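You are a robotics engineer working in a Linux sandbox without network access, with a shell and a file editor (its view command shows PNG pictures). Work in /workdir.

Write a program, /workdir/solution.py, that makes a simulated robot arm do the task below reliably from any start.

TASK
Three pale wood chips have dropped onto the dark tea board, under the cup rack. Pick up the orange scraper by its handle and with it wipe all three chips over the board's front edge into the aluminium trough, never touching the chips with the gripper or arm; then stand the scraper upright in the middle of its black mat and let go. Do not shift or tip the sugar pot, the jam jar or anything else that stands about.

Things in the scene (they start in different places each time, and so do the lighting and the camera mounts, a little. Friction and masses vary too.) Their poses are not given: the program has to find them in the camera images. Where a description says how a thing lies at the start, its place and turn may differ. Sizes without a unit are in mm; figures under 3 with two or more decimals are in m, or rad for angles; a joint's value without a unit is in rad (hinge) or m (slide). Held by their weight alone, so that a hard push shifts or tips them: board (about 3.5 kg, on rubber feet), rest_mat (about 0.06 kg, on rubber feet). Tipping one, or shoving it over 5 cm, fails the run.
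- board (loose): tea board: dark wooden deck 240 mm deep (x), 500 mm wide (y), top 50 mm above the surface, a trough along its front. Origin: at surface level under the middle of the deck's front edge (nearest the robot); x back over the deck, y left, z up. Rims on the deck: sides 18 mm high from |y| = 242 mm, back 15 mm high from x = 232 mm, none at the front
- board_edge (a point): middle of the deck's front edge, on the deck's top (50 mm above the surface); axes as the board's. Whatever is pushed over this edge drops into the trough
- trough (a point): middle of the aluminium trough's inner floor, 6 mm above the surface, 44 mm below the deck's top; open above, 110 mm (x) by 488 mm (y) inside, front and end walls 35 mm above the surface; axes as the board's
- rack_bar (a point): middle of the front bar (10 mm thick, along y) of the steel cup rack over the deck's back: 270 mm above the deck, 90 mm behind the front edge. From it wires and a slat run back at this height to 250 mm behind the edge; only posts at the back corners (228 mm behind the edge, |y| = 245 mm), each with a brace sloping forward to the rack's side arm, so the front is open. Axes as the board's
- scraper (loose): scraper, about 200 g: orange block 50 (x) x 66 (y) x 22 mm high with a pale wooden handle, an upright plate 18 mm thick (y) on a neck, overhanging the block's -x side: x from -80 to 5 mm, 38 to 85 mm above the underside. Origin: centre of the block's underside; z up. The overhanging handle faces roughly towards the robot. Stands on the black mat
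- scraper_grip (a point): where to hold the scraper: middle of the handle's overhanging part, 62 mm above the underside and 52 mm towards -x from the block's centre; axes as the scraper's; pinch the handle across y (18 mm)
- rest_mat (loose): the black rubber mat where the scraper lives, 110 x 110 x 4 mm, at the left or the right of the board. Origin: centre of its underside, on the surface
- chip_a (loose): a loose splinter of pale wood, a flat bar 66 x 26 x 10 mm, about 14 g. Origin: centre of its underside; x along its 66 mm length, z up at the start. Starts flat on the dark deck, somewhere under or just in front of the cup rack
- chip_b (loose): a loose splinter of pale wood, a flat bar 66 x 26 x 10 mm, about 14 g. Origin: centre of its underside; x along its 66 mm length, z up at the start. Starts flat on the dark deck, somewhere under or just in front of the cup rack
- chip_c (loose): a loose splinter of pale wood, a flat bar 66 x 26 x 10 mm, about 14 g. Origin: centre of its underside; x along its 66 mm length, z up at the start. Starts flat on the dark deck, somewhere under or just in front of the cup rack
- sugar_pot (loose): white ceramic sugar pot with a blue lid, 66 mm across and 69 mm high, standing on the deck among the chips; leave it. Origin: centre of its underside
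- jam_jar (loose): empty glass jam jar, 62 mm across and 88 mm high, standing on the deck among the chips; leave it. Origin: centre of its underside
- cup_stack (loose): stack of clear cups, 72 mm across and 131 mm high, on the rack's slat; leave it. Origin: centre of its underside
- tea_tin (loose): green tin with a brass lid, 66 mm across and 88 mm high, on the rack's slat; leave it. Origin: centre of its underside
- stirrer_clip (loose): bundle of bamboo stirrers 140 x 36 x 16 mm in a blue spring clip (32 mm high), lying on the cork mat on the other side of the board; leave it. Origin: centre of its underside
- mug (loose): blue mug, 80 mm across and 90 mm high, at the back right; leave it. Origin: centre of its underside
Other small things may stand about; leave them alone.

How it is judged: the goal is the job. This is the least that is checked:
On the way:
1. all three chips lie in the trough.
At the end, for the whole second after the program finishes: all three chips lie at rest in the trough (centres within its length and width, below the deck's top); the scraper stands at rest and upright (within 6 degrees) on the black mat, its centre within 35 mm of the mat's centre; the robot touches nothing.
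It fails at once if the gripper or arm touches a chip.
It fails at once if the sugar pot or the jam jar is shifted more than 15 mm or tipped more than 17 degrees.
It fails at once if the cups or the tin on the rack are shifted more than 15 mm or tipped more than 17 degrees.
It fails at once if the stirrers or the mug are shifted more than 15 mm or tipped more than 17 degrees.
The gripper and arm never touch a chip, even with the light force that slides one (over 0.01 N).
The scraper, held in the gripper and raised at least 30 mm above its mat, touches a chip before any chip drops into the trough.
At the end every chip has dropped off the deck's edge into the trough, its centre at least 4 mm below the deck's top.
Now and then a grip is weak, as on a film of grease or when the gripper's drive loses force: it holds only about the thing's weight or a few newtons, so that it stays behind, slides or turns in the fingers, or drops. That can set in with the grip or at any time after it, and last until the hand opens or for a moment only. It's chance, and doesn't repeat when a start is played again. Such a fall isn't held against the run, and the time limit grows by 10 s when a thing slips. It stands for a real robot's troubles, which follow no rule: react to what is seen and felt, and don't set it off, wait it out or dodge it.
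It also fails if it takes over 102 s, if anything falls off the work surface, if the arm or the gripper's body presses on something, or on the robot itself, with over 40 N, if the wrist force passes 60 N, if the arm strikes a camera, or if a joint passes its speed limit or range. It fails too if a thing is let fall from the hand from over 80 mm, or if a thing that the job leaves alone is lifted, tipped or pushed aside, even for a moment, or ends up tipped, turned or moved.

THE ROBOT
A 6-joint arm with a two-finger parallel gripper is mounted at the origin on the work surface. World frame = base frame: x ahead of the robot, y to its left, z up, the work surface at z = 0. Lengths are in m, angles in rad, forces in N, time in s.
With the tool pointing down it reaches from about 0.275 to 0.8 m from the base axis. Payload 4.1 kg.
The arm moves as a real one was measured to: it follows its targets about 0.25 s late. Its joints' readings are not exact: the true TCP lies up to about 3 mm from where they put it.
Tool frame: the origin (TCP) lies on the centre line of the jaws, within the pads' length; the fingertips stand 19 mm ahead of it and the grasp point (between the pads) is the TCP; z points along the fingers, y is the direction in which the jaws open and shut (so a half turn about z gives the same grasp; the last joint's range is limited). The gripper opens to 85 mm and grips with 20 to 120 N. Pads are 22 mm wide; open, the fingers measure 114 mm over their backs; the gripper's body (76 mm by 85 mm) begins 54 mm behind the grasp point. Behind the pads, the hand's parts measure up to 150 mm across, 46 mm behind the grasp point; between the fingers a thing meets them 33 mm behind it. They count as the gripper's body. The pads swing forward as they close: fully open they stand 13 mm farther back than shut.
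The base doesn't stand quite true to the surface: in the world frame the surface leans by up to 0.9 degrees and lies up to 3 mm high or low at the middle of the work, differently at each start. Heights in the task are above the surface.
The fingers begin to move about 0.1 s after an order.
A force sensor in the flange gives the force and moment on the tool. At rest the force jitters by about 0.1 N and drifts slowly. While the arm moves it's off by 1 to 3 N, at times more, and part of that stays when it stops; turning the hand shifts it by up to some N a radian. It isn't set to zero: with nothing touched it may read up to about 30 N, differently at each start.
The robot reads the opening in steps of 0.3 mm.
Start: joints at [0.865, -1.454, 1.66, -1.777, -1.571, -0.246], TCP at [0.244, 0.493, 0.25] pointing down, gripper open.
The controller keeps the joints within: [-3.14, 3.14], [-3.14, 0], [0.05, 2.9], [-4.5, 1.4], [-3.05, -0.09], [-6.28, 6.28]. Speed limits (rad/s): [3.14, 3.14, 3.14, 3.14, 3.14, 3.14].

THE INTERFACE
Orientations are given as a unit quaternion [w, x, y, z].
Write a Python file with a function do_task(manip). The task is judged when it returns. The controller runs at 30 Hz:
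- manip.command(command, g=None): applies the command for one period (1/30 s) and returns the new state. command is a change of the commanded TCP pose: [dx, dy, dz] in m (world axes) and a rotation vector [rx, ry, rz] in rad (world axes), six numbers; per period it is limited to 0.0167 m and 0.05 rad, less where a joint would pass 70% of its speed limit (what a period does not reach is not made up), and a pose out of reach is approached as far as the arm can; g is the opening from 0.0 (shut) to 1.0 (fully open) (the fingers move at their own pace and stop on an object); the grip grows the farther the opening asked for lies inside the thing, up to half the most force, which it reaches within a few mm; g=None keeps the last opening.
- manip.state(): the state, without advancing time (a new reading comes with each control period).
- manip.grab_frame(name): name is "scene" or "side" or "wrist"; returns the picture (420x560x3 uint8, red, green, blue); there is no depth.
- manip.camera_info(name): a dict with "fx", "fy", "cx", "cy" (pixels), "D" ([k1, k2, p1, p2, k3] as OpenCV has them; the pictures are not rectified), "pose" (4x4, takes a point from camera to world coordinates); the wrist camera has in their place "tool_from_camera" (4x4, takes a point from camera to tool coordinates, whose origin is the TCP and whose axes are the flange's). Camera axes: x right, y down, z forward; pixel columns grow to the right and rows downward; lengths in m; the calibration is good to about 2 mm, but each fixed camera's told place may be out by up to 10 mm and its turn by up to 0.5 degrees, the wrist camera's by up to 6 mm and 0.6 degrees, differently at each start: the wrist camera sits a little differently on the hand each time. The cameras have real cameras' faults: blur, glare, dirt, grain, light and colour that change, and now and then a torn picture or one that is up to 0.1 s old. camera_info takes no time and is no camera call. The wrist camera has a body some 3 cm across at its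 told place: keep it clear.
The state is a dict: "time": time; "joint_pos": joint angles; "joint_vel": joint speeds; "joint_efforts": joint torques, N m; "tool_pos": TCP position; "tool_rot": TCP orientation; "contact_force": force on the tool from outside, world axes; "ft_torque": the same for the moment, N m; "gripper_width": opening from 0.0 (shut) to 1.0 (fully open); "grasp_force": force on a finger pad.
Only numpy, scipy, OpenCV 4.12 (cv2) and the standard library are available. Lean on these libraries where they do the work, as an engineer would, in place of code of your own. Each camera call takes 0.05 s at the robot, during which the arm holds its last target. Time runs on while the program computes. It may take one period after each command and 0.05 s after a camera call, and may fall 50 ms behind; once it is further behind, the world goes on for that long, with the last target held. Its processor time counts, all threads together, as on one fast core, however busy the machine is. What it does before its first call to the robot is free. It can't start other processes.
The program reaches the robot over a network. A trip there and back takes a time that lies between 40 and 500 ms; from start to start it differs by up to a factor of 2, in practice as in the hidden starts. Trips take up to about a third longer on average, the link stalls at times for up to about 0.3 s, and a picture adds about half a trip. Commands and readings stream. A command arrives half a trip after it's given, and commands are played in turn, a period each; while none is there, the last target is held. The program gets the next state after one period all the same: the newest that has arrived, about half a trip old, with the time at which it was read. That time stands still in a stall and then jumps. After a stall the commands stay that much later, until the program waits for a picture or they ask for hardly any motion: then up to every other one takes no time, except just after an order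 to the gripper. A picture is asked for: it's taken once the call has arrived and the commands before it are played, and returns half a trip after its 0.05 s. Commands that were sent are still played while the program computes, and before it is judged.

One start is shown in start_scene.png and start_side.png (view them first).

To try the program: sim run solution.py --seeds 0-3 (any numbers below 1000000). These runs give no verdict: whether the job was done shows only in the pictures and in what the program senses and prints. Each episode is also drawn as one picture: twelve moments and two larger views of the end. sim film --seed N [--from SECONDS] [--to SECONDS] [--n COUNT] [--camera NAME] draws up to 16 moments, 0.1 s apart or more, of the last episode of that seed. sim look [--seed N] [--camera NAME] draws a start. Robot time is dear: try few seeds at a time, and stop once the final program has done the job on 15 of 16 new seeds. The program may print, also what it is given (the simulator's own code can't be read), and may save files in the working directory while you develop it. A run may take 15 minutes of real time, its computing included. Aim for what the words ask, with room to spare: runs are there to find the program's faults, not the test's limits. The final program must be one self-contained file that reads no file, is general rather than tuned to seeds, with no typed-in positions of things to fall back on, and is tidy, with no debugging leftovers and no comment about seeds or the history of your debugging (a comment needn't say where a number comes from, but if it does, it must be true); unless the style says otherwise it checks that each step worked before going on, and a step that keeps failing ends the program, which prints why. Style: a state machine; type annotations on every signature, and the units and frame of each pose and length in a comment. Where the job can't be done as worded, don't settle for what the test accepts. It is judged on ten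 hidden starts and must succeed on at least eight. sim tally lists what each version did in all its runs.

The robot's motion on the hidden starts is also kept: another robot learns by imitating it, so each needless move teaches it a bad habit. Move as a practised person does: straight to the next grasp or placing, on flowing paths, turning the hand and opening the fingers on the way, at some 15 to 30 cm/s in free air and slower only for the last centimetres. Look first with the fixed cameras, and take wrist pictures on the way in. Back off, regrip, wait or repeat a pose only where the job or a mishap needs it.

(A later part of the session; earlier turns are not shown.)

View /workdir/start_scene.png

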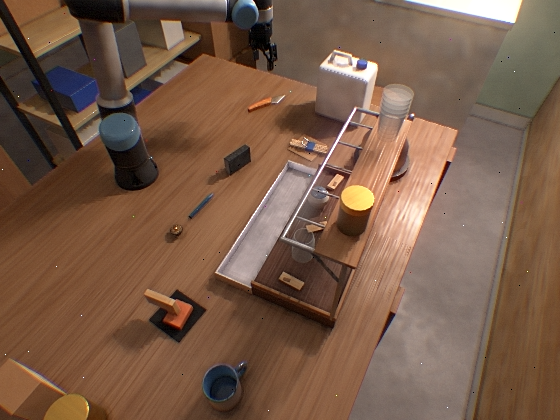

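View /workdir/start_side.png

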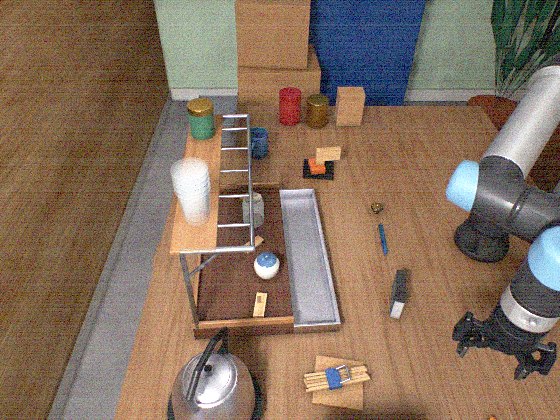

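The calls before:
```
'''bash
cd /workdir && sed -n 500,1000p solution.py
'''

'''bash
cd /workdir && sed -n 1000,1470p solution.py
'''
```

```text
        self.board: Link | None = None
        self.mat: Link | None = None
        self.scraper: Link | None = None
        self.vessels: list[Link] = []    # the pot and the jar
        self.chips: list[Link] = []      # those on the deck
        self.evidence: dict[Link, float] = {}    # each chip's likeness, summed over the pictures
        self.dropped: list[Array] = []   # m, board frame: chips seen in the trough

    def solids(self) -> list[Link]:
        """The parts that hide others."""
        return [link for link in (self.board, self.scraper, *self.vessels) if link]

    def on_board(self, world_from_part: Array) -> Array:
        """board_from_part."""
        return inv(self.board.world) @ world_from_part

    def refine(self, views: Sequence[View], parts: Sequence[Link], radii: Sequence[float] = (3, 2.5),
               only: Sequence[Link] | None = None) -> float:
        """Fit parts to pictures within `radii` px, moving `only` some links if given: the first part's support."""
        for radius in radii:
            for view, part in itertools.product(views, parts):
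                match_edges(view, part, self.solids(), radius)
            for share in (0.8, 0.5):
                adjust(self.views, share * radius, only)
        return max((view.matches[parts[0]].support for view in views if parts[0] in view.matches), default=0.0)

    def align(self, view: View, found: dict[Link, Array]) -> None:
        """Pull the fit towards where a search has found parts in a new picture (parent_from_part)."""
        for part, guess in found.items():
            match_edges(view, part, self.solids(), 3, part.parent.world @ guess @ inv(part.world))
        for tolerance in (30, 4):
            adjust(self.views, tolerance)

    def forget(self, part: Link) -> None:
        for view in self.views:
            view.matches.pop(part, None)

    def discard(self, view: View) -> None:
        """Take a bad picture out of the fit."""
        self.views.remove(view)
        for tolerance in (30, 4, 2):
            adjust(self.views, tolerance)

    def clearance(self, points: Array, of_hand: bool) -> float:
        """Least distance (m) from points (world) to the pot and jar; the hand's also to the board and chips."""
        points = apply(inv(self.board.world), points)
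        gaps = [cylinder_gap(points, vessel.local[:3, 3], *vessel.shape.profile.max(0)) for vessel in self.vessels]
        if of_hand:
            gaps.append(box_gap(points, FIXTURES))
            gaps += [cylinder_gap(points, chip.local[:3, 3], 0.036, 0.015) for chip in self.chips]
            gaps += [cylinder_gap(points, spot, 0.030, 0.030) for spot in self.dropped]
        return min(gaps)

    # The cameras, the board and the mat

    def calibrate_wrist(self, view: View) -> bool:
        """Find how the wrist camera sits on the hand, from the open finger pads in its picture."""
        shifts = grid(span(0.009, 0.001), span(0.009, 0.001), span(0.008, 0.002))
        _, offset = scan([PADS], [view], view.carrier, [np.eye(4)], shifts, [])
        self.mount.correction[:3] -= self.mount.guess[:3, :3].T @ offset[:3, 3]
        return self.refine([view], [view.carrier.attached(PADS)]) > 0.5

    def find_board(self, views: Sequence[View]) -> bool:
        """Find the board by its trough, a long grey patch in brown surroundings."""
        cell = 0.008
        xs, ys = span(0.33, cell), span(0.50, cell)    # m, surface frame
        grey = np.zeros((len(xs), len(ys)), np.float32)
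        for view in views:
            top = view.top_view(self.surface.world @ pose((0, 0, 0.03)), xs, ys)
            share = (top[..., 2] - top[..., 0]) / (top.sum(2) / 3 + 25)
            grey += np.clip(share / -np.median(share), -1, -0.2)
        found = []
        for yaw in span(0.30, 0.03):
            patch = cv2.filter2D(grey, -1, ring_kernel((0, 0), (0.052, 0.24), yaw, cell))
            around = cv2.filter2D(grey, -1, ring_kernel((0.06, 0.25), (0.09, 0.29), yaw, cell))
            found.append((*peak_of(patch - around, xs, ys), yaw))
        _, x, y, yaw = max(found)
        guess = level(x, y, DECK_HEIGHT, yaw) @ pose((TROUGH_LENGTH / 2, 0, 0))
        self.board = Link(self.surface, guess, planar(0.03, 0.1), BOARD)
        edge = self.board.attached(DECK_EDGE)
        behind = [view for view in views if self.on_board(view.camera)[0, 3] > 0]
        for radius in (9, 6, 4, 2.5):
            for view in behind:
                match_edges(view, edge, [self.board], radius)
            self.refine(views, [self.board], (radius,))
        return sum(view.matches[self.board].support for view in views if self.board in view.matches) > 0.6 * len(views)

    def find_mat(self, views: Sequence[View]) -> bool:
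        """Find the mat, a black square with an orange middle beside the board, and the scraper on it."""
        cell = 0.004
        xs, ys = span(0.30, cell) - 0.05, span(0.58, cell)    # m, surface frame
        kernels = [ring_kernel(inner, outer, 0, cell) for inner, outer in (
            ((0, 0), (0.02, 0.02)), ((0.036, 0.036), (0.05, 0.05)), ((0.07, 0.07), (0.085, 0.085)))]
        score = np.zeros((len(xs), len(ys)), np.float32)
        for view in views:
            red = np.log(view.top_view(self.surface.world @ pose((0, 0, 0.01)), xs, ys)[..., 0] + 25)
            middle, ring, around = (cv2.filter2D(red, -1, kernel) for kernel in kernels)
            score += np.minimum(around - ring, middle - ring).clip(0)
        spots = apply(inv(self.board.local), grid(xs, ys, np.zeros(1)))
        beside = (np.abs(spots[:, 1]) > 0.28) & (np.abs(spots[:, 0] + 0.05) < 0.2)
        _, x, y = peak_of(score * beside.reshape(score.shape), xs, ys)

        _, guess = scan([MAT], views, self.surface, [level(x, y, 0, yaw) for yaw in span(0.75, 0.125)],
                        flat_shifts(0.024, 0.024, 0.004), [self.board], 2.0)
        self.mat = Link(self.surface, guess, planar(0.02, 0.3), MAT)
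        guesses = [level(*guess[:2, 3], MAT_HEIGHT, yaw) for yaw in span(1.2, 0.12)]
        _, guess = scan([SCRAPER], views, self.surface, guesses, flat_shifts(0.021, 0.021, 0.0035), [self.board])
        self.scraper = Link(self.surface, guess, planar(0.02, 0.3), SCRAPER)
        return self.refine(views, [self.scraper, self.mat], (4, 2.5)) > 0.6

    # The scraper

    def sight_standing(self, view: View, near: Array) -> bool:
        """Fix from a wrist picture the pose of the scraper standing on the mat near `near` (surface_from_scraper)."""
        guesses = [near @ level(0, 0, 0, yaw) for yaw in span(0.1, 0.1)]
        score, guess = scan([SCRAPER, ORANGE], [view], self.surface, guesses, flat_shifts(0.027, 0.027, 0.003),
                            [self.board], 2.0)
        if score < 0.45:
            return False
        self.align(view, {self.scraper: guess})
        self.refine([view], [self.scraper, self.mat])
        return self.scraper_fits(view)

    def scraper_fits(self, view: View) -> bool:
        match = view.matches.get(self.scraper)
        return match is not None and match.support > 0.55 and match.weaker_support > 0.45

    def sight_held(self, view: View, expected: Array) -> bool:
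        """Whether the scraper still sits in the hand about as `expected` (tool_from_scraper) says."""
        guesses = [pose(rotvec=(0, -turn, 0)) @ expected for turn in (0, 0.05, 0.10)]
        shifts = grid(span(0.003, 0.001), np.zeros(1), span(0.002, 0.002))
        _, guess = scan([SCRAPER, ORANGE], [view], view.carrier, guesses, shifts, [])
        slip = Link(view.carrier, np.eye(4), (0.002, 0, 0.002, 0, 0.03, 0))    # about the pads' middle
        slip.correction = np.r_[(guess @ inv(expected))[:3, 3], rotvec_of(guess @ inv(expected))]
        self.scraper = Link(slip, expected, np.zeros(6), SCRAPER)
        self.refine([view], [self.scraper], only=[self.scraper, slip])
        return self.scraper_fits(view)

    def find_held(self, views: Sequence[View], expected: Array) -> bool:
        """Search for a scraper that has turned or slid between the pads. The wrist picture comes first."""
        carrier = views[0].carrier
        hand = carrier.attached(Shape(screens=views[0].hand))
        guesses = [pose(rotvec=(0, -turn, 0)) @ expected for turn in np.arange(-0.5, 1.3, 0.08)]
        shifts = grid(span(0.036, 0.003), np.zeros(1), span(0.024, 0.004) + 0.016)
        score, guess = scan([SCRAPER, ORANGE], views, carrier, guesses, shifts, [self.board, hand], 2.0)
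        self.forget(self.scraper)
        self.scraper = Link(carrier, guess, (0.005, 0, 0.005, 0, 0.08, 0), SCRAPER)
        support = self.refine(views, [self.scraper], only=[self.scraper])
        self.forget(self.scraper)
        return score > 0.38 and support > 0.6

    def orange_map(self, views: Sequence[View], xs: Array, ys: Array) -> Array:
        """How much the pictures show of an orange block lying at xs by ys (m, board frame)."""
        spots = grid(xs, ys, np.zeros(1))
        spots[:, 2] = ground(spots) + 0.020
        orange = np.zeros((len(xs), len(ys)), np.float32)
        for view in views:
            pixels = view.project(apply(inv(view.camera) @ self.board.world, spots)).reshape(*orange.shape, 2)
            rgb = view.colours(pixels)
            share = rgb @ np.float32(ORANGE.tint) / (rgb.mean(2) + 25)
            orange += (share - np.percentile(share, 85)).clip(0) * view.inside(pixels) * (1.0 if view.mount else 0.6)
        return cv2.GaussianBlur(orange, (0, 0), 0.016 / (xs[1] - xs[0]))

    def orange_spot(self, views: Sequence[View]) -> Array:
        """The most orange place (m, board frame) along the scraper's whole way."""
        xs, ys = span(0.22, 0.005), span(0.52, 0.005)
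        _, x, y = peak_of(self.orange_map(views, xs, ys), xs, ys)
        return np.array([x, y, 0.0])

    def find_loose(self, views: Sequence[View], near: Array) -> bool:
        """Search around `near` (m, board frame) for the scraper, however it lies. The wrist picture comes first."""
        xs, ys = near[0] + span(0.16, 0.004), near[1] + span(0.20, 0.004)    # m, board frame
        orange = self.orange_map(views, xs, ys)
        others = [self.board, views[0].carrier.attached(Shape(screens=views[0].hand)), *self.vessels]
        upright = [(0, 0, 0)]
        toppled = [(0, pitch, 0) for pitch in (-0.3, -0.6, 0.3, 0.6, 1.0, 1.45, 1.88)]
        toppled += [(side * roll, 0, 0) for side in (-1, 1) for roll in (0.3, 0.7, 1.5, 1.94)]
        best = 0.0, np.eye(4)
        for _ in range(2):
            _, x, y = peak_of(orange, xs, ys)
            orange[np.hypot(xs[:, None] - x, ys - y) < 0.03] = 0
            for leans in (upright, toppled):
                if best[0] < 0.68:
                    best = max(best, self.fit_loose(views, others, x, y, leans), key=lambda item: item[0])
        self.scraper = Link(self.board, best[1], spatial(0.01, 0.15), SCRAPER)
        return best[0] > 0.5

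    def fit_loose(self, views: Sequence[View], others: Sequence[Link], x: float, y: float,
                  leans: Sequence[Sequence[float]]) -> tuple[float, Array]:
        """Best score and board_from_scraper with the block near x, y (m, board frame), tipped by one of `leans`."""
        found = []
        for lean, yaw in itertools.product(leans, np.arange(24) * np.pi / 12):
            guess = level(x, y, 0, yaw) @ pose(rotvec=lean) @ pose(-BLOCK.mean(0))
            points = apply(guess, SCRAPER_POINTS)
            # The block's place is only roughly known, so rest it on the lowest ground close by.
            lift = min(np.max(ground(points + (shift, 0, 0)) - points[:, 2]) for shift in span(0.016, 0.016))
            found.append(scan([SCRAPER, ORANGE], views[:1], self.board, [pose((0, 0, lift)) @ guess],
                              flat_shifts(0.024, 0.024, 0.004), others, 3.0))
        fitted = []
        for _, guess in sorted(found, key=lambda item: -item[0])[:3 + len(leans) // 2]:
            nudged = [guess @ level(0, 0, 0, yaw) for yaw in span(0.1, 0.1)]
            shifts = grid(span(0.009, 0.003), span(0.009, 0.003), span(0.008, 0.004))
            _, guess = scan([SCRAPER, ORANGE], views, self.board, nudged, shifts, others, 2.0)
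            self.scraper = Link(self.board, guess, spatial(0.01, 0.1), SCRAPER)
            self.refine(views, [self.scraper], (4, 3, 2.5), only=[self.scraper])
            self.forget(self.scraper)
            fitted.append(scan([SCRAPER, ORANGE], views, self.board, [self.scraper.local], np.zeros((1, 3)), others))
        return max(fitted, key=lambda item: item[0])

    # The deck and the trough

    def find_vessel(self, shape: Shape, views: Sequence[View], taken: Sequence[Link]) -> Link:
        """Search the deck for the pot or the jar, away from other parts."""
        found = []
        for y in span(0.2, 0.05):
            centre = np.array([0.10, y, 0])    # m, board frame
            shifts = flat_shifts(0.069, 0.024, 0.003)
            for link in taken:
                shifts = shifts[np.linalg.norm(centre + shifts - link.local[:3, 3], axis=1) > 0.05]
            if len(shifts):
                found.append(scan([shape], views, self.board, [pose(centre)], shifts, [self.board, self.scraper], 2.0))
        return Link(self.board, max(found, key=lambda item: item[0])[1], planar(0.01, 0), shape)

    def in_sight(self, view: View, points: Array) -> Array:
        """Which points (m, board frame) the picture shows."""
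        points = apply(self.board.world, points)
        return view.inside(view.project(apply(inv(view.camera), points))) & ~view.covered(points, self.solids())

    def find_chips(self, view: View) -> list[tuple[float, Array]]:
        """The chips on the deck that a picture shows (likeness, board_from_chip), best first."""
        cell = 0.005
        xs, ys = np.arange(0.0, 0.22, cell), span(0.23, cell)    # m, board frame
        top = view.top_view(self.board.world @ pose((0, 0, 0.010)), xs, ys)
        yellow = top @ PALE_WOOD / (np.median(top) + 25)
        pale = cv2.GaussianBlur(yellow, (0, 0), 0.008 / cell) - cv2.GaussianBlur(yellow, (0, 0), 0.03 / cell)
        pale *= self.in_sight(view, grid(xs, ys, np.array([0.010]))).reshape(pale.shape)
        found: list[tuple[float, Array]] = []
        for _ in range(5):
            height, x, y = peak_of(pale, xs, ys)
            if height < (0.11 if view.mount else 0.05):
                break
            guesses = [level(x, y, 0, yaw) for yaw in np.arange(8) * np.pi / 8]
            _, guess = scan([CHIP_TOP], [view], self.board, guesses, flat_shifts(0.016, 0.016, 0.004), [self.board], 3)
            guesses = [guess @ level(0, 0, 0, yaw) for yaw in span(0.13, 0.13)]
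            _, guess = scan([CHIP, CHIP_TOP], [view], self.board, guesses, flat_shifts(0.006, 0.006, 0.002), self.solids())
            for centre in ((x, y), guess[:2, 3]):
                pale[np.hypot(xs[:, None] - centre[0], ys - centre[1]) < 0.04] = 0
            score = self.chip_likeness(view, guess)
            if score > 0.2 and all(np.linalg.norm(guess[:2, 3] - other[:2, 3]) > 0.045 for _, other in found):
                found.append((score, guess))
        return sorted(found, key=lambda item: -item[0])[:3]

    def chip_likeness(self, view: View, board_from_chip: Array) -> float:
        """How much paler and yellower a chip's top would be than the deck on at least three of its sides."""
        along, across = span(0.027, 0.0045), span(0.009, 0.0045)    # m, chip frame
        patches = [grid(along, across, np.array([0.010]))]
        patches += [grid(along, np.array([side * 0.024]), np.array([0.005])) for side in (-1, 1)]
        patches += [grid(np.array([side * 0.044]), across, np.array([0.005])) for side in (-1, 1)]
        points = apply(board_from_chip, np.vstack(patches))
        patch = np.repeat(np.arange(len(patches)), [len(rows) for rows in patches])
        seen = self.in_sight(view, points) & (points[:, 0] > 0)
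        rgb = view.colours(view.project(apply(inv(view.camera) @ self.board.world, points[None])))[0]
        shade = rgb @ PALE_WOOD
        face, *sides = (np.median(shade[seen & (patch == k)]) if seen[patch == k].mean() > 0.4 else None
                        for k in range(len(patches)))
        red, _, blue = np.median(rgb[patch == 0], 0)
        if face is None or (red < 240 and blue > 0.85 * red):    # out of sight, or grey like the trough
            return 0.0
        return float(sorted(0.0 if side is None else (face - side) / ((face + side) / 2 + 25) for side in sides)[1])

    def add_chip(self, board_from_chip: Array) -> Link:
        self.chips.append(Link(self.board, board_from_chip, planar(0.01, 0.3), CHIP))
        return self.chips[-1]

    def keep_likeliest(self, count: int) -> None:
        """Keep the `count` chips with the most evidence, and any other that has been seen beyond doubt."""
        ranked = sorted(self.chips, key=lambda chip: -self.evidence[chip])
        self.chips = [chip for rank, chip in enumerate(ranked) if rank < count or self.evidence[chip] > 0.35]

    def note_chips(self, side: View, least: float) -> None:
        """Add the chips in a picture of the side camera whose likeness is above `least`, as weak evidence."""
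        for likeness, guess in self.find_chips(side):
            if likeness > least:
                self.evidence[self.add_chip(guess)] = 0.4 * min(likeness, 0.6)

    def first_look_at_deck(self, side: View) -> None:
        """Find what the side camera can see of the pot, the chips and the jar."""
        self.vessels.append(self.find_vessel(POT, [side], []))
        self.note_chips(side, least=0.0)
        self.vessels.append(self.find_vessel(JAR, [side], [*self.vessels, *self.chips]))
        parts = [*self.chips, *self.vessels]
        self.refine([side], parts, (2.5,), only=parts)

    def survey_deck(self, view: View, side: View) -> list[Link] | None:
        """Update the deck from a wrist picture: the chips it shows, or None if the picture makes no sense."""
        known = list(self.chips)
        found: dict[Link, Array] = {}
        likeness: dict[Link, float] = {}
        for score, guess in self.find_chips(view):
            chip = next((c for c in known if np.linalg.norm(c.local[:2, 3] - guess[:2, 3]) < 0.025), None)
            chip = chip or self.add_chip(guess)
            found[chip] = guess @ level(0, 0, 0, np.pi * (abs(yaw_of(inv(chip.local) @ guess)) > np.pi / 2))
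            likeness[chip] = score
        self.align(view, found)
        self.refine([view], [self.board, *found, *self.vessels], (4, 2.5))
        supports = [view.matches[part].support for part in (self.board, *found, *self.vessels) if part in view.matches]
        if max(supports, default=0.0) < 0.45:
            self.chips = known
            return None
        for chip, score in likeness.items():
            self.evidence[chip] = self.evidence.get(chip, 0.0) + score
        for k, vessel in enumerate(self.vessels):
            match = view.matches.get(vessel)
            if match and len(match.points) > 30 and match.support < 0.5:
                self.vessels[k] = self.better_vessel(vessel, [view, side], [*found, *self.vessels[:k]])
        return list(found)

    def better_vessel(self, vessel: Link, views: Sequence[View], taken: Sequence[Link]) -> Link:
        """The pot or jar as it is, or in a new place if the pictures clearly favour that."""
        rival = self.find_vessel(vessel.shape, views, taken)
        old, new = (scan([link.shape], views, self.board, [link.local], np.zeros((1, 3)), [self.board], 2.0)[0]
                    for link in (vessel, rival))
        if new < old + 0.2:
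            return vessel
        self.forget(vessel)
        self.refine(views, [rival], only=[rival])
        return rival

    def survey_trough(self, view: View) -> None:
        """Note the chips that a picture shows in the trough: yellow patches on its grey floor."""
        cell = 0.004
        xs, ys = np.arange(-0.100, -0.004, cell), span(0.236, cell)    # m, board frame
        z = 0.008 - TROUGH_DEPTH
        top = view.top_view(self.board.world @ pose((0, 0, z)), xs, ys)
        seen = self.in_sight(view, grid(xs, ys, np.array([z]))).reshape(top.shape[:2])
        if not seen.any():
            return
        yellow = (top[..., 0] - top[..., 2]) / (top.mean(2) + 25)
        mask = (seen & (yellow > np.median(yellow[seen]) + 0.18)).astype(np.uint8)
        _, _, stats, centres = cv2.connectedComponentsWithStats(cv2.morphologyEx(mask, cv2.MORPH_OPEN, np.ones((4, 4))))
        for area, (column, row) in zip(stats[1:, cv2.CC_STAT_AREA] * cell ** 2, centres[1:]):
            spot = np.array([xs[0] + row * cell, ys[0] + column * cell, -TROUGH_DEPTH])
            if 0.0005 < area < 0.006 and all(np.linalg.norm(spot - other) > 0.04 for other in self.dropped):
                self.dropped.append(spot)


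# ---------------------------------------------------------------------------------------------- the arm

PERIOD = 1 / 30        # s
FREE_SPEED = 0.28      # m/s
TURN_SPEED = 1.0       # rad/s
FULL_OPENING = 0.085   # m


class Arm:
    """Smooth moves through waypoints. Poses are world_from_tool."""

    def __init__(self, manip: Any) -> None:
        self.manip = manip
        self.state = manip.state()
        self.target = self.measured()
        self.recent = [self.state]    # the latest distinct readings

    def measured(self) -> Array:
        """world_from_tool, as last read."""
        w, x, y, z = self.state["tool_rot"]
        return pose(self.state["tool_pos"], Rotation.from_quat([x, y, z, w]).as_rotvec())

    @property
    def opening(self) -> float:
        """Distance between the pads, m."""
        return self.state["gripper_width"] * FULL_OPENING

    def pose_of_picture(self) -> Link:
        """The tool's pose when the last picture was taken, less certain along the way it was moving."""
        now = self.measured()
        lag = inv(now) @ self.target
        ahead = np.r_[lag[:3, 3], rotvec_of(lag)]    # m and rad, tool frame
        sigma = np.add(spatial(0.0007, 0.0015), 0.5 * np.abs(ahead))
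        return Link(None, now @ pose(-0.3 * ahead[:3], -0.3 * ahead[3:]), sigma)

    def push(self) -> Array:
        """How the force on the tool (N, world axes) has changed over the last half second."""
        forces = np.array([state["contact_force"] for state in self.recent])
        return forces[-2:].mean(0) - forces[:8].mean(0)

    def lightened(self) -> float:
        """How much of a load's pitching moment (N m, about the tool's y) has gone during level travel."""
        way = self.state["tool_pos"] - self.recent[0]["tool_pos"]
        if np.hypot(*way[:2]) < 0.05 or abs(way[2]) > 0.015:
            return 0.0
        moments = np.array([state["ft_torque"] for state in self.recent]) @ self.target[:3, 1]
        return float(moments[-3:].mean() - moments[:8].mean())

    def note(self, state: dict[str, Any]) -> None:
        self.state = state
        if state["time"] > self.recent[-1]["time"]:
            self.recent = self.recent[-20:] + [state]

    def step(self, target: Array, opening: float | None = None) -> None:
        """Command a pose, and an opening (m), for one period."""
        change = np.r_[target[:3, 3] - self.target[:3, 3], rotvec_of(target[:3, :3] @ self.target[:3, :3].T)]
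        self.target = target
        self.note(self.manip.command(change, None if opening is None else opening / FULL_OPENING))

    def path(self, waypoints: Sequence[tuple[Array, float]], blend: float) -> list[Array]:
        """One pose per period through (pose, speed in m/s) waypoints, corners rounded over `blend` s."""
        start = self.target[:3, :3]
        poses = [self.target] + [waypoint for waypoint, _ in waypoints]
        knots = np.array([np.r_[p[:3, 3], rotvec_of(p[:3, :3] @ start.T)] for p in poses])
        legs = np.diff(knots, axis=0)
        times = np.r_[0, np.cumsum(np.maximum(np.linalg.norm(legs[:, :3], axis=1) / [speed for _, speed in waypoints],
                                              np.linalg.norm(legs[:, 3:], axis=1) / TURN_SPEED) + 1e-6)]
        window = np.hanning(int(blend / PERIOD) + 2)[1:-1]
        ticks = np.arange(2 - len(window), np.ceil(times[-1] / PERIOD) + len(window)) * PERIOD
        rows = np.column_stack([np.convolve(np.interp(ticks, times, column), window / window.sum(), "valid")
                                for column in knots.T])
        return [pose(row[:3], row[3:]) @ pose(rotvec=rotvec_of(start)) for row in rows]

    def move(self, waypoints: Sequence[tuple[Array, float]], opening: float | None = None, blend: float = 0.4,
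             halt: Callable[[], bool] | None = None) -> bool:
        """Follow the waypoints; returns False as soon as `halt` says so."""
        for target in self.path(waypoints, blend):
            self.step(target, opening)
            opening = None
            if halt and halt():
                return False
        return True

    def settle(self, within: float) -> None:
        """Let the arm catch up with its target to `within` m."""
        for _ in range(60):
            if np.linalg.norm(self.state["tool_pos"] - self.target[:3, 3]) < within:
                return
            self.step(self.target)
        raise Failure("the arm does not get to where it is sent")

    def give_way(self) -> None:
        """After a knock, call the target back to where the arm was just before it."""
        before = self.recent[-5:][0]["tool_pos"]
        self.move([(pose(before - self.target[:3, 3]) @ self.target, 0.45)], blend=PERIOD * 1.5)

    def set_opening(self, opening: float) -> None:
        """Open or shut the fingers (m) and wait until they have stopped."""
        before = self.opening
        for _ in range(60):
            self.step(self.target, opening)
            widths = [state["gripper_width"] * FULL_OPENING for state in self.recent[-3:]]
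            if abs(self.opening - opening) < 0.003 or (abs(self.opening - before) > 0.003 and np.ptp(widths) < 0.0005):
                return


# ---------------------------------------------------------------------------------------------- the job

TILT = 0.58               # rad the hand leans back from the vertical, which keeps the wrist in front of the rack
MOST_TILT = 0.85          # rad it may lean with its wrist still well above the surface
APPROACH_OPENING = 0.040  # m
STANDOFF = 0.070          # m along the fingers, from where the scraper is looked at before the grasp
HOVER = 0.019             # m from the deck up to the scraper when it passes over a chip
SKIM = 0.0015             # m from the deck up to the scraper when it wipes
CARRY = 0.030             # m from the deck up to the scraper on its way along the trough
CARRY_X = -0.042          # m, board frame: the line over the trough along which the scraper is carried
KNOCK = 14.0              # N of sudden force that stops a move
UNLOADED = 0.24           # N m by which the wrist's moment changes when the scraper's weight comes off it
FIRM_GRIP = 30.0          # N on a pad


def grip(tilt: float = TILT) -> Array:
    """scraper_from_tool: a little above and behind the handle's middle, so its corner clears the knuckles."""
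    return pose((-0.056, 0, 0.065), (0, -tilt, 0)) @ pose(rotvec=(np.pi, 0, 0))


def tilt_of(a_from_tool: Array) -> float:
    """How far (rad) the fingers point towards frame a's x axis from straight down its z axis."""
    return float(np.arctan2(a_from_tool[0, 2], -a_from_tool[2, 2]))


def between(start: Array, end: Array, share: float) -> Array:
    """The pose `share` of the straight way from one pose to another."""
    turn = rotvec_of(end[:3, :3] @ start[:3, :3].T)
    return pose(start[:3, 3] + share * (end - start)[:3, 3], share * turn) @ pose(rotvec=rotvec_of(start))


def raised(world_from_tool: Array, height: float) -> Array:
    """The same pose `height` m higher."""
    return pose((0, 0, height)) @ world_from_tool


class Step(Enum):
    """The states, each with the number of times it may be entered."""
    SURVEY = "survey", 4
    REACH = "reach", 1
    GRASP = "grasp", 8
    CARRY = "carry", 12
    INSPECT = "inspect", 20
    WIPE = "wipe", 8
    PUT_BACK = "put_back", 6
    REST = "rest", 4
    CHECK = "check", 4
    MISHAP = "mishap", 7
    RETRIEVE = "retrieve", 6
```

```text
    RETRIEVE = "retrieve", 6
    DONE = "", 1


class Job:
    """The state machine: each step does its part, checks it, and names the next step."""

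    def __init__(self, manip: Any) -> None:
        self.manip = manip
        self.arm = Arm(manip)
        self.scene = Scene(manip.camera_info("wrist"))
        self.cameras: dict[str, Link] = {}
        self.side_view: View | None = None    # the side camera's picture of the start
        self.seat = grip()                    # scraper_from_tool, as grasped or as it has slipped since
        self.hold = grip()                    # scraper_from_tool, as last seen
        self.home: Array | None = None        # world_from_scraper, standing in the middle of the mat
        self.lost_at = np.zeros(3)            # m, board frame: where the scraper left the hand
        self.looked: list[float] = []         # m, board y: from where the deck has been looked at
        self.wiped: list[Array] = []          # m, board frame: where chips lay whose strokes are yet to be checked
        self.cleared = 0                      # chips that have left the deck
        self.skim = SKIM                      # m

    def run(self) -> None:
        visits = dict.fromkeys(Step, 0)
        step = Step.SURVEY
        while step is not Step.DONE:
            method, limit = step.value
            visits[step] += 1
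            if visits[step] > limit:
                raise Failure(f"step {step.name} was tried {limit} times and the job is still not done")
            print(f"{self.arm.state['time']:5.1f} s  {step.name}")
            step = getattr(self, method)()

    # Helpers

    def look(self, name: str) -> View:
        """Take a picture and add it to the scene."""
        image = self.manip.grab_frame(name)
        self.arm.note(self.manip.state())
        info = self.manip.camera_info(name)
        if name == "wrist":
            view = View(image, info, self.arm.pose_of_picture(), self.scene.mount, hand_boxes(self.arm.opening))
        else:
            camera = self.cameras.setdefault(name, Link(None, np.array(info["pose"]), spatial(0.006, 0.005)))
            view = View(image, info, camera)
        self.scene.views.append(view)
        return view

    def look_all(self) -> list[View]:
        """Pictures from all cameras with the arm at rest, the wrist camera's first."""
        self.arm.settle(0.002)
        return [self.look(name) for name in ("wrist", "side", "scene")]

    def holding(self) -> bool:
        """Whether the pads stand about a handle's thickness (m) apart."""
        return 0.012 < self.arm.opening < 0.024

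    def weak(self) -> bool:
        return all(state["grasp_force"] < FIRM_GRIP for state in self.arm.recent[-2:])

    def knocked(self) -> bool:
        return bool(np.linalg.norm(self.arm.push()) > KNOCK)

    def troubled(self) -> bool:
        """Whether the scraper is gone, the grip has weakened, or something is in the way."""
        return self.weak() or not self.holding() or self.knocked()

    def troubled_in_air(self) -> bool:
        return self.troubled() or self.arm.lightened() > UNLOADED

    def fit_to_wipe(self) -> bool:
        """Whether the scraper sits in the hand the way the strokes need it."""
        return bool(-0.06 < tilt_of(self.hold) - TILT < 0.12 and np.linalg.norm((self.hold - grip())[:3, 3]) < 0.010)

    def onward(self) -> Step:
        """The next step for a hand that holds the scraper firmly."""
        if not self.work_left():
            return Step.PUT_BACK
        return Step.CARRY if self.fit_to_wipe() else Step.REST

    def over_board(self, x: float, y: float, z: float) -> Array:
        """world_from_tool that holds the scraper level at x, y, z (m, board frame), square to the board."""
        return self.scene.board.world @ pose((x, y, z)) @ self.hold

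    def scraper_now(self) -> Array:
        """board_from_scraper at the arm's target."""
        return self.scene.on_board(self.arm.target @ inv(self.hold))

    def clearance(self, poses: Sequence[Array], opening: float) -> float:
        """Least distance (m) of the hand from all that is known, on straight ways through world_from_tool poses."""
        points = hand_points(opening)
        return min(self.scene.clearance(apply(between(start, end, share), points), of_hand=True)
                   for start, end in zip(poses, poses[1:]) for share in (0.25, 0.5, 0.75, 1.0))

    @staticmethod
    def nearest(chips: Sequence[Link], y: float) -> Link | None:
        """The chip nearest to y (m, board frame)."""
        return min(chips, key=lambda chip: abs(chip.local[1, 3] - y), default=None)

    def lane(self, chip: Link) -> float:
        """The y (m, board frame) along which the scraper wipes this chip, away from the rims, pot and jar."""
        yaw = (yaw_of(chip.local) + np.pi / 2) % np.pi - np.pi / 2
        # A chip pushed at a corner swings round to one side; lead it there.
        wish = chip.local[1, 3] - 0.010 * np.sign(yaw) * np.exp(-((abs(yaw) - 0.45) / 0.3) ** 2)
        ys = wish + span(0.03, 0.001)
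        cost = (ys - wish) ** 2 + 30 * (np.abs(ys) + BLOCK[1, 1] + 0.010 - DECK_HALF_WIDTH).clip(0) ** 2
        for vessel in self.scene.vessels:
            cost += 3 * (0.095 - np.abs(ys - vessel.local[1, 3])).clip(0) ** 2
        return float(ys[np.argmin(cost)])

    def unseen_lane(self, y: float) -> float | None:
        """The nearest place to y (m, board frame) from which to look for a chip that is not accounted for."""
        lanes = [lane for lane in span(0.18, 0.18) if all(abs(lane - seen) > 0.11 for seen in self.looked)]
        return min(lanes, key=lambda lane: abs(lane - y), default=None) if self.cleared < 3 else None

    def work_left(self) -> bool:
        return bool(self.scene.chips or self.wiped) or self.unseen_lane(0.0) is not None

    def next_stop(self, y: float) -> Array:
        """world_from_tool over the trough, coming from y (m, board frame): at a chip, or where more is to be seen."""
        chip = self.nearest(self.scene.chips, y)
        if chip:    # far enough back that the handle does not hide it
            return self.over_board(min(CARRY_X, chip.local[0, 3] - 0.090), self.lane(chip), CARRY)
        if self.wiped:    # beside the lane, so that the hand does not hide it
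            lane = min((spot[1] for spot in self.wiped), key=lambda lane: abs(lane - y))
            side = self.scene.on_board(self.home)[1, 3] - y if abs(lane - y) < 0.12 else y - lane
            y = np.clip(lane + 0.12 * np.sign(side), -0.31, 0.31)
        else:
            y = self.unseen_lane(y)
        return self.over_board(CARRY_X, y, CARRY)

    def way_out(self, height: float) -> list[tuple[Array, float]]:
        """Waypoints that take the held scraper from wherever it is to `height` m above the deck, clear of it."""
        now = self.scraper_now()
        points = apply(now, SCRAPER_POINTS)
        rise = max(0.0, height - points[:, 2].min())
        beside = abs(now[1, 3]) > 0.27
        back = -(0.0 if beside else max(0.0, points[:, 0].max() + 0.012)) * self.scene.board.world[:3, 0]
        out = raised(pose(back) @ self.arm.target, rise)
        if not beside and now[0, 3] > 0 and points[:, 2].min() > -0.006:    # under the rack: stay low, as in a stroke
            return [(raised(pose(0.8 * back) @ self.arm.target, min(rise, 0.002)), 0.12), (out, 0.12)]
        return [(raised(self.arm.target, min(rise, 0.012)), 0.10), (raised(self.arm.target, 0.7 * rise), 0.22), (out, 0.22)]

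    def let_go(self) -> None:
        """Open the fingers and draw them back off the handle."""
        arm = self.arm
        arm.set_opening(APPROACH_OPENING)
        back = self.scene.board.world[:3, 0]
        ways = [arm.target @ pose((0, 0, -STANDOFF)), raised(pose(-0.09 * back) @ arm.target, 0.01)]
        goal = max(ways, key=lambda way: min(self.clearance([arm.target, way], APPROACH_OPENING), 0.012))
        arm.move([(between(arm.target, goal, 0.3), 0.12), (goal, 0.2)], blend=0.3)

    # The steps

    def survey(self) -> Step:
        """Find everything with the fixed cameras, and calibrate the wrist camera."""
        self.scene = scene = Scene(self.manip.camera_info("wrist"))
        self.cameras = {}
        fixed = [self.look("scene"), self.look("side")]
        self.side_view = fixed[1]
        for part, found in (("the finger pads", lambda: scene.calibrate_wrist(self.look("wrist"))),
                            ("the board", lambda: scene.find_board(fixed)),
                            ("the scraper on its mat", lambda: scene.find_mat(fixed))):
            if not found():
                print(f"Could not make out {part}.")
                return Step.SURVEY
        scene.first_look_at_deck(self.side_view)
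        return Step.REACH

    def reach(self) -> Step:
        """Swing round to just short of the handle, and fix its pose with the wrist camera."""
        scene, arm = self.scene, self.arm
        goal = scene.scraper.world @ grip() @ pose((0, 0, -STANDOFF))    # world_from_tool
        shares = np.linspace(0, 1, 9)[1:]
        waypoints = [between(arm.target, goal, share) for share in shares]
        bow = max(0.0, 0.39 - min(np.hypot(*waypoint[:2, 3]) for waypoint in waypoints))    # m, away from the base
        for share, waypoint in zip(shares, waypoints):
            waypoint[:2, 3] *= 1 + bow * np.sin(np.pi * share) / np.hypot(*waypoint[:2, 3])
        arm.move([(waypoint, FREE_SPEED) for waypoint in waypoints], APPROACH_OPENING, blend=0.6)
        arm.settle(0.012)
        for _ in range(3):
            view = self.look("wrist")
            if scene.sight_standing(view, scene.scraper.local):
                self.home = scene.surface.world @ level(*scene.mat.local[:2, 3], MAT_HEIGHT, yaw_of(scene.board.local))
                return Step.GRASP
            scene.discard(view)
        raise Failure("the wrist camera does not show the scraper where the fixed cameras do")

    def grasp(self) -> Step:
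        """Slide the fingers over the handle and shut them."""
        arm = self.arm
        self.hold = self.seat
        goal = self.scene.scraper.world @ self.seat    # world_from_tool
        self.lost_at = self.scene.on_board(self.scene.scraper.world)[:3, 3]
        if not arm.move([(between(arm.target, goal, 0.7), 0.16), (goal, 0.08)], blend=0.3, halt=self.knocked):
            arm.give_way()
            return Step.MISHAP
        arm.settle(0.005)
        arm.set_opening(0.0)
        if self.troubled():
            return Step.MISHAP
        return self.onward() if self.fit_to_wipe() else Step.PUT_BACK

    def carry(self) -> Step:
        """Take the scraper to the next stop over the trough."""
        waypoints = [*self.way_out(CARRY - 0.005), (self.next_stop(self.scraper_now()[1, 3]), FREE_SPEED)]
        return Step.INSPECT if self.arm.move(waypoints, halt=self.troubled_in_air) else Step.MISHAP

    def inspect(self) -> Step:
        """With one wrist picture, check the grip and the last stroke and fix the next chip's pose."""
        scene = self.scene
        self.arm.settle(0.014)
        for _ in range(3):
            view = self.look("wrist")
            held = self.accept_hold(view)
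            found = scene.survey_deck(view, self.side_view) if held else None
            if found is not None:
                break
            scene.discard(view)
            if self.troubled():
                return Step.MISHAP
        else:
            if held:
                raise Failure("the wrist camera's pictures of the deck do not fit the board")
            return Step.MISHAP
        self.hold = inv(scene.scraper.world) @ view.carrier.world    # as refined along with the deck
        y = self.scraper_now()[1, 3]
        self.looked.append(y)
        scene.survey_trough(view)
        self.judge_strokes(found, y)
        scene.chips = [chip for chip in scene.chips if chip in found or abs(chip.local[1, 3] - y) > 0.05]
        scene.keep_likeliest(3 - self.cleared - len(self.wiped))

        chip = self.nearest(scene.chips, y)
        if chip in found and abs(self.lane(chip) - y) < 0.03 and self.fit_to_wipe():
            return Step.WIPE
        return self.onward()

    def accept_hold(self, view: View) -> bool:
        """Measure how the scraper sits in the hand; False if it has moved much or is gone."""
        if not self.scene.sight_held(view, inv(self.seat)):
            return False
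        self.hold = inv(self.scene.scraper.world) @ view.carrier.world
        slid = np.linalg.norm((self.hold - self.seat)[:3, 3])    # m
        if slid > 0.005 or abs(tilt_of(self.hold) - tilt_of(self.seat)) > 0.03:
            self.seat = self.hold
        return True

    def judge_strokes(self, on_deck: Sequence[Link], y: float) -> None:
        """Settle the strokes whose outcome shows from y (m, board frame)."""
        unsettled = []
        for spot in self.wiped:
            left = self.nearest(on_deck, spot[1])
            in_trough = (len(self.scene.dropped) > self.cleared
                         and any(abs(other[1] - spot[1]) < 0.06 for other in self.scene.dropped))
            if left and abs(left.local[1, 3] - spot[1]) < 0.045:
                print("A chip is still on the deck after its stroke.")
                self.skim = max(self.skim - 0.001, 0.0)
            elif in_trough or abs(spot[1] - y) < 0.15:
                self.cleared += 1
            else:
                unsettled.append(spot)
        self.wiped = unsettled

    def wipe(self) -> Step:
        """Reach over the chip, come down behind it, draw it over the edge, and go on to the next stop."""
        scene, arm = self.scene, self.arm
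        chip = self.nearest(scene.chips, self.scraper_now()[1, 3])
        y = self.lane(chip)
        x = apply(chip.local, grid(*CHIP.boxes[0].T))[:, 0].max() + BLOCK[1, 0] + 0.014
        # x, y (m, board frame) is the scraper's place behind the chip; waypoints are world_from_tool and m/s.
        stroke = [(self.over_board(-0.01, y, HOVER + 0.004), 0.20), (self.over_board(x - 0.02, y, HOVER), 0.20),
                  (self.over_board(x, y, HOVER), 0.09), (self.over_board(x, y, self.skim), 0.05),
                  (self.over_board(x - 0.02, y, self.skim), 0.08), (self.over_board(0.005, y, self.skim), 0.15),
                  (self.over_board(CARRY_X, y, self.skim + 0.012), 0.17)]
        swept = np.concatenate([apply(self.over_board(at, y, 0) @ inv(self.hold), SCRAPER_POINTS)
                                for at in np.linspace(0, x, 5)])
        gaps = scene.clearance(swept, of_hand=False), self.clearance([stroke[k][0] for k in (0, 2, 3, 5)], arm.opening)
        if min(gaps) < 0.004 or x + BLOCK[1, 0] > 0.228:
            raise Failure("there is no room to get the scraper behind the next chip")

        scene.chips.remove(chip)
        self.wiped.append(chip.local[:3, 3])
        if arm.move([*stroke, (self.next_stop(y), 0.22)], blend=0.28, halt=self.troubled):
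            return Step.INSPECT
        if arm.push()[2] > KNOCK / 2:    # the deck is higher than it looked
            self.skim = min(self.skim + 0.0015, 0.0045)
        return Step.MISHAP

    def put_back(self) -> Step:
        """Carry the scraper to the mat, stand it in the middle and let go."""
        lean = tilt_of(self.seat) - np.clip(tilt_of(self.seat), -0.3, MOST_TILT)    # rad the hand cannot make up
        extra = 0.0 if self.fit_to_wipe() else 0.015    # m, for a scraper that hangs crooked and may hang lower yet
        above = self.home @ pose(rotvec=(0, lean, 0)) @ self.seat    # world_from_tool
        above = raised(above, DECK_HEIGHT + CARRY - 0.010 + extra + 0.03 * abs(lean))
        far = np.linalg.norm((above - self.arm.target)[:2, 3]) > 0.05
        waypoints = [*self.way_out(CARRY - 0.005 + extra), (above, FREE_SPEED)] if far else [(above, 0.15)]
        was_weak = self.weak()
        halt = (lambda: self.knocked() or not self.holding()) if was_weak else self.troubled_in_air
        if not self.arm.move(waypoints, halt=halt):
            return Step.MISHAP
        if not (self.accept_hold(self.look("wrist")) or self.search_hand()):
            return Step.MISHAP
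        upright = self.set_down(self.home)
        return Step.CHECK if upright and not self.work_left() else Step.RETRIEVE

    def rest(self) -> Step:
        """Stand a badly held scraper in a free part of the trough to grasp it anew, unless the mat is about as near."""
        now = self.scraper_now()
        taken = [spot[1] for spot in (*self.scene.dropped, *self.wiped)]    # m, board y
        free = [y for y in span(0.19, 0.01) if all(abs(y - other) > 0.09 for other in taken)]
        y = min(free, key=lambda y: abs(y - now[1, 3]), default=np.inf)
        to_mat = abs(self.scene.on_board(self.home)[1, 3] - now[1, 3])
        square = abs(yaw_of(now)) < 0.2 and now[2, 2] > np.cos(0.7)
        if not square or abs(now[1, 3]) > 0.2 or abs(y - now[1, 3]) > to_mat - 0.05:
            return Step.PUT_BACK
        if now[0, 3] > -0.03 or abs(y - now[1, 3]) > 0.02:
            if not self.arm.move(self.way_out(-0.010), halt=self.knocked):
                return Step.MISHAP
        self.set_down(self.scene.board.world @ pose((-TROUGH_LENGTH / 2, y, -TROUGH_DEPTH)))
        return Step.RETRIEVE

    def set_down(self, spot: Array) -> bool:
        """Lower the scraper onto `spot` (world_from_scraper) and let go; returns whether it was held upright.

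        A crooked scraper comes down on one edge of its block, from where it drops flat onto the spot.
        """
        arm = self.arm
        hanging = inv(spot) @ arm.target @ inv(self.seat)    # spot_from_scraper
        points = apply(hanging, SCRAPER_POINTS)
        edge = points[np.argmin(points[:, 2])]
        upright = bool(hanging[2, 2] > np.cos(0.07))
        shift = np.r_[-hanging[:2, 3], 0.002 - edge[2]]    # m, spot frame
        if not upright:
            shift[0] = np.sign(hanging[0, 2]) * BLOCK[1, 0] - edge[0]
        down = pose(spot[:3, :3] @ shift) @ arm.target    # world_from_tool
        waypoints = [(raised(down, -shift[2]), 0.2), (raised(down, min(0.012, -shift[2])), 0.16), (down, 0.04)]
        if not arm.move(waypoints, blend=0.3, halt=self.knocked):
            arm.give_way()
        arm.settle(0.003)
        self.lost_at = self.scene.on_board(spot)[:3, 3]
        self.let_go()
        return upright

    def search_hand(self) -> bool:
        """Find how a scraper that has slipped sits in the hand now."""
        if not (self.holding() and self.scene.find_held(self.look_all(), inv(grip()))):
            return False
        self.seat = self.hold = inv(self.scene.scraper.local)
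        return True

    def on_mat(self) -> bool:
        """Whether the scraper, as last seen, stands upright in the middle of the mat."""
        mat_from_scraper = inv(self.scene.mat.world) @ self.scene.scraper.world
        return bool(np.hypot(*mat_from_scraper[:2, 3]) < 0.02 and mat_from_scraper[2, 2] > np.cos(0.09))

    def check(self) -> Step:
        """See that the scraper stands on its mat and the chips lie in the trough."""
        scene = self.scene
        self.arm.settle(0.008)
        near = inv(scene.surface.world) @ self.home    # surface_from_scraper
        near = level(*near[:2, 3], MAT_HEIGHT, yaw_of(near))
        scene.scraper = Link(scene.surface, near, planar(0.02, 0.3), SCRAPER)
        view = self.look("wrist")
        if not (scene.sight_standing(view, near) and self.on_mat()):
            scene.discard(view)
            return Step.RETRIEVE
        return self.finish()

    def finish(self) -> Step:
        """Count the chips in the trough, with the fixed cameras if the wrist camera has not seen all three."""
        scene = self.scene
        for name in ("side", "scene"):
            if len(scene.dropped) < 3:
                view = self.look(name)
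                scene.survey_trough(view)
                if name == "side" and len(scene.dropped) < 3:
                    scene.note_chips(view, least=0.4)
        if len(scene.dropped) >= 3:
            print("Three chips are in the trough and the scraper stands on its mat.")
            return Step.DONE
        if scene.chips and self.cleared >= 3:
            print("A chip seems to be left on the deck.")
            self.cleared -= 1
            return Step.RETRIEVE
        raise Failure(f"no chip shows on the deck, but only {len(scene.dropped)} can be made out in the trough")

    def mishap(self) -> Step:
        """The scraper has slipped or something was in the way: see how things stand."""
        scene, arm = self.scene, self.arm
        print(f"Halted: fingers {1000 * arm.opening:.0f} mm apart, grip {arm.state['grasp_force']:.0f} N, "
              f"push {np.linalg.norm(arm.push()):.0f} N.")
        self.lost_at = scene.on_board(arm.measured() @ inv(self.hold))[:3, 3]
        if self.knocked():
            arm.give_way()
        arm.settle(0.006)
        if self.holding() and (self.accept_hold(self.look("wrist")) or self.search_hand()):
            now = self.scraper_now()
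            points = apply(now, SCRAPER_POINTS)
            self.lost_at = now[:3, 3]
            if not self.weak() and self.fit_to_wipe():
                return self.onward()
            supported = np.min(points[:, 2] - ground(points)) < 0.012 and now[2, 2] > 0.8
            overhangs = np.ptp(ground(apply(now, grid(*BLOCK.T)))) > 0.01
            if overhangs or not supported:
                return Step.REST if self.work_left() or self.weak() else Step.PUT_BACK
        elif self.holding() and not self.weak():    # firmly in the hand, yet not made out: look again
            return Step.MISHAP
        self.let_go()
        return Step.RETRIEVE

    def retrieve(self) -> Step:
        """Find the scraper that has left the hand, and line the fingers up with its handle."""
        scene, arm = self.scene, self.arm
        x, y, z = scene.on_board(arm.target)[:3, 3]    # m, the TCP in the board frame
        if abs(self.lost_at[1] - y) > 0.08:
            stops = [pose((min(x, -0.12), lane, max(z, 0.10)), rotvec_of(grip())) for lane in (y, self.lost_at[1])]
            arm.move([(scene.board.world @ board_from_tool, 0.2) for board_from_tool in stops])
        views = self.look_all()
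        if not scene.find_loose(views, self.lost_at):
            print("Could not make out the scraper.")
            self.lost_at = scene.orange_spot(views)
            return Step.RETRIEVE
        scene.survey_trough(views[0])
        if not self.work_left() and self.on_mat():
            return self.finish()

        tilt, route = self.plan_regrasp()
        self.seat = grip(tilt)
        if route:
            arm.move([(waypoint, 0.18) for waypoint in route])
        return Step.GRASP

    def plan_regrasp(self) -> tuple[float, list[Array]]:
        """A tilt (rad) for the grip, as near the usual one as there is room for, and world_from_tool poses to it."""
        here = self.arm.target
        best_merit, best = -np.inf, None
        for tilt in TILT + np.arange(-1.0, 1.25, 0.2):
            goal = self.scene.scraper.world @ grip(tilt)
            if goal[2, 2] > -np.cos(MOST_TILT):
                continue
            for way_in in (goal[:3, 2], goal[:3, 2] * (1, 1, 0.1)):    # along the fingers, or nearly level
                start = pose(-0.06 * way_in / np.linalg.norm(way_in)) @ goal
                routes = [[start], [raised(start, 0.05), start]]
                if np.linalg.norm((start - here)[:3, 3]) < 0.02 and abs(tilt - TILT) < 0.1:
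                    routes.insert(0, [])
                for route in routes:
                    gap = self.clearance([here, *route, goal], APPROACH_OPENING)    # m
                    merit = min(gap, 0.008) - 0.002 * abs(tilt - TILT)
                    if gap > 0.003 and merit > best_merit:
                        best_merit, best = merit, (float(tilt), route)
        if best is None:
            raise Failure("the scraper has fallen so that the hand cannot safely get at its handle")
        return best


def do_task(manip: Any) -> None:
    try:
        Job(manip).run()
    except Failure as failure:
        print(f"Stopped: {failure}.")
```

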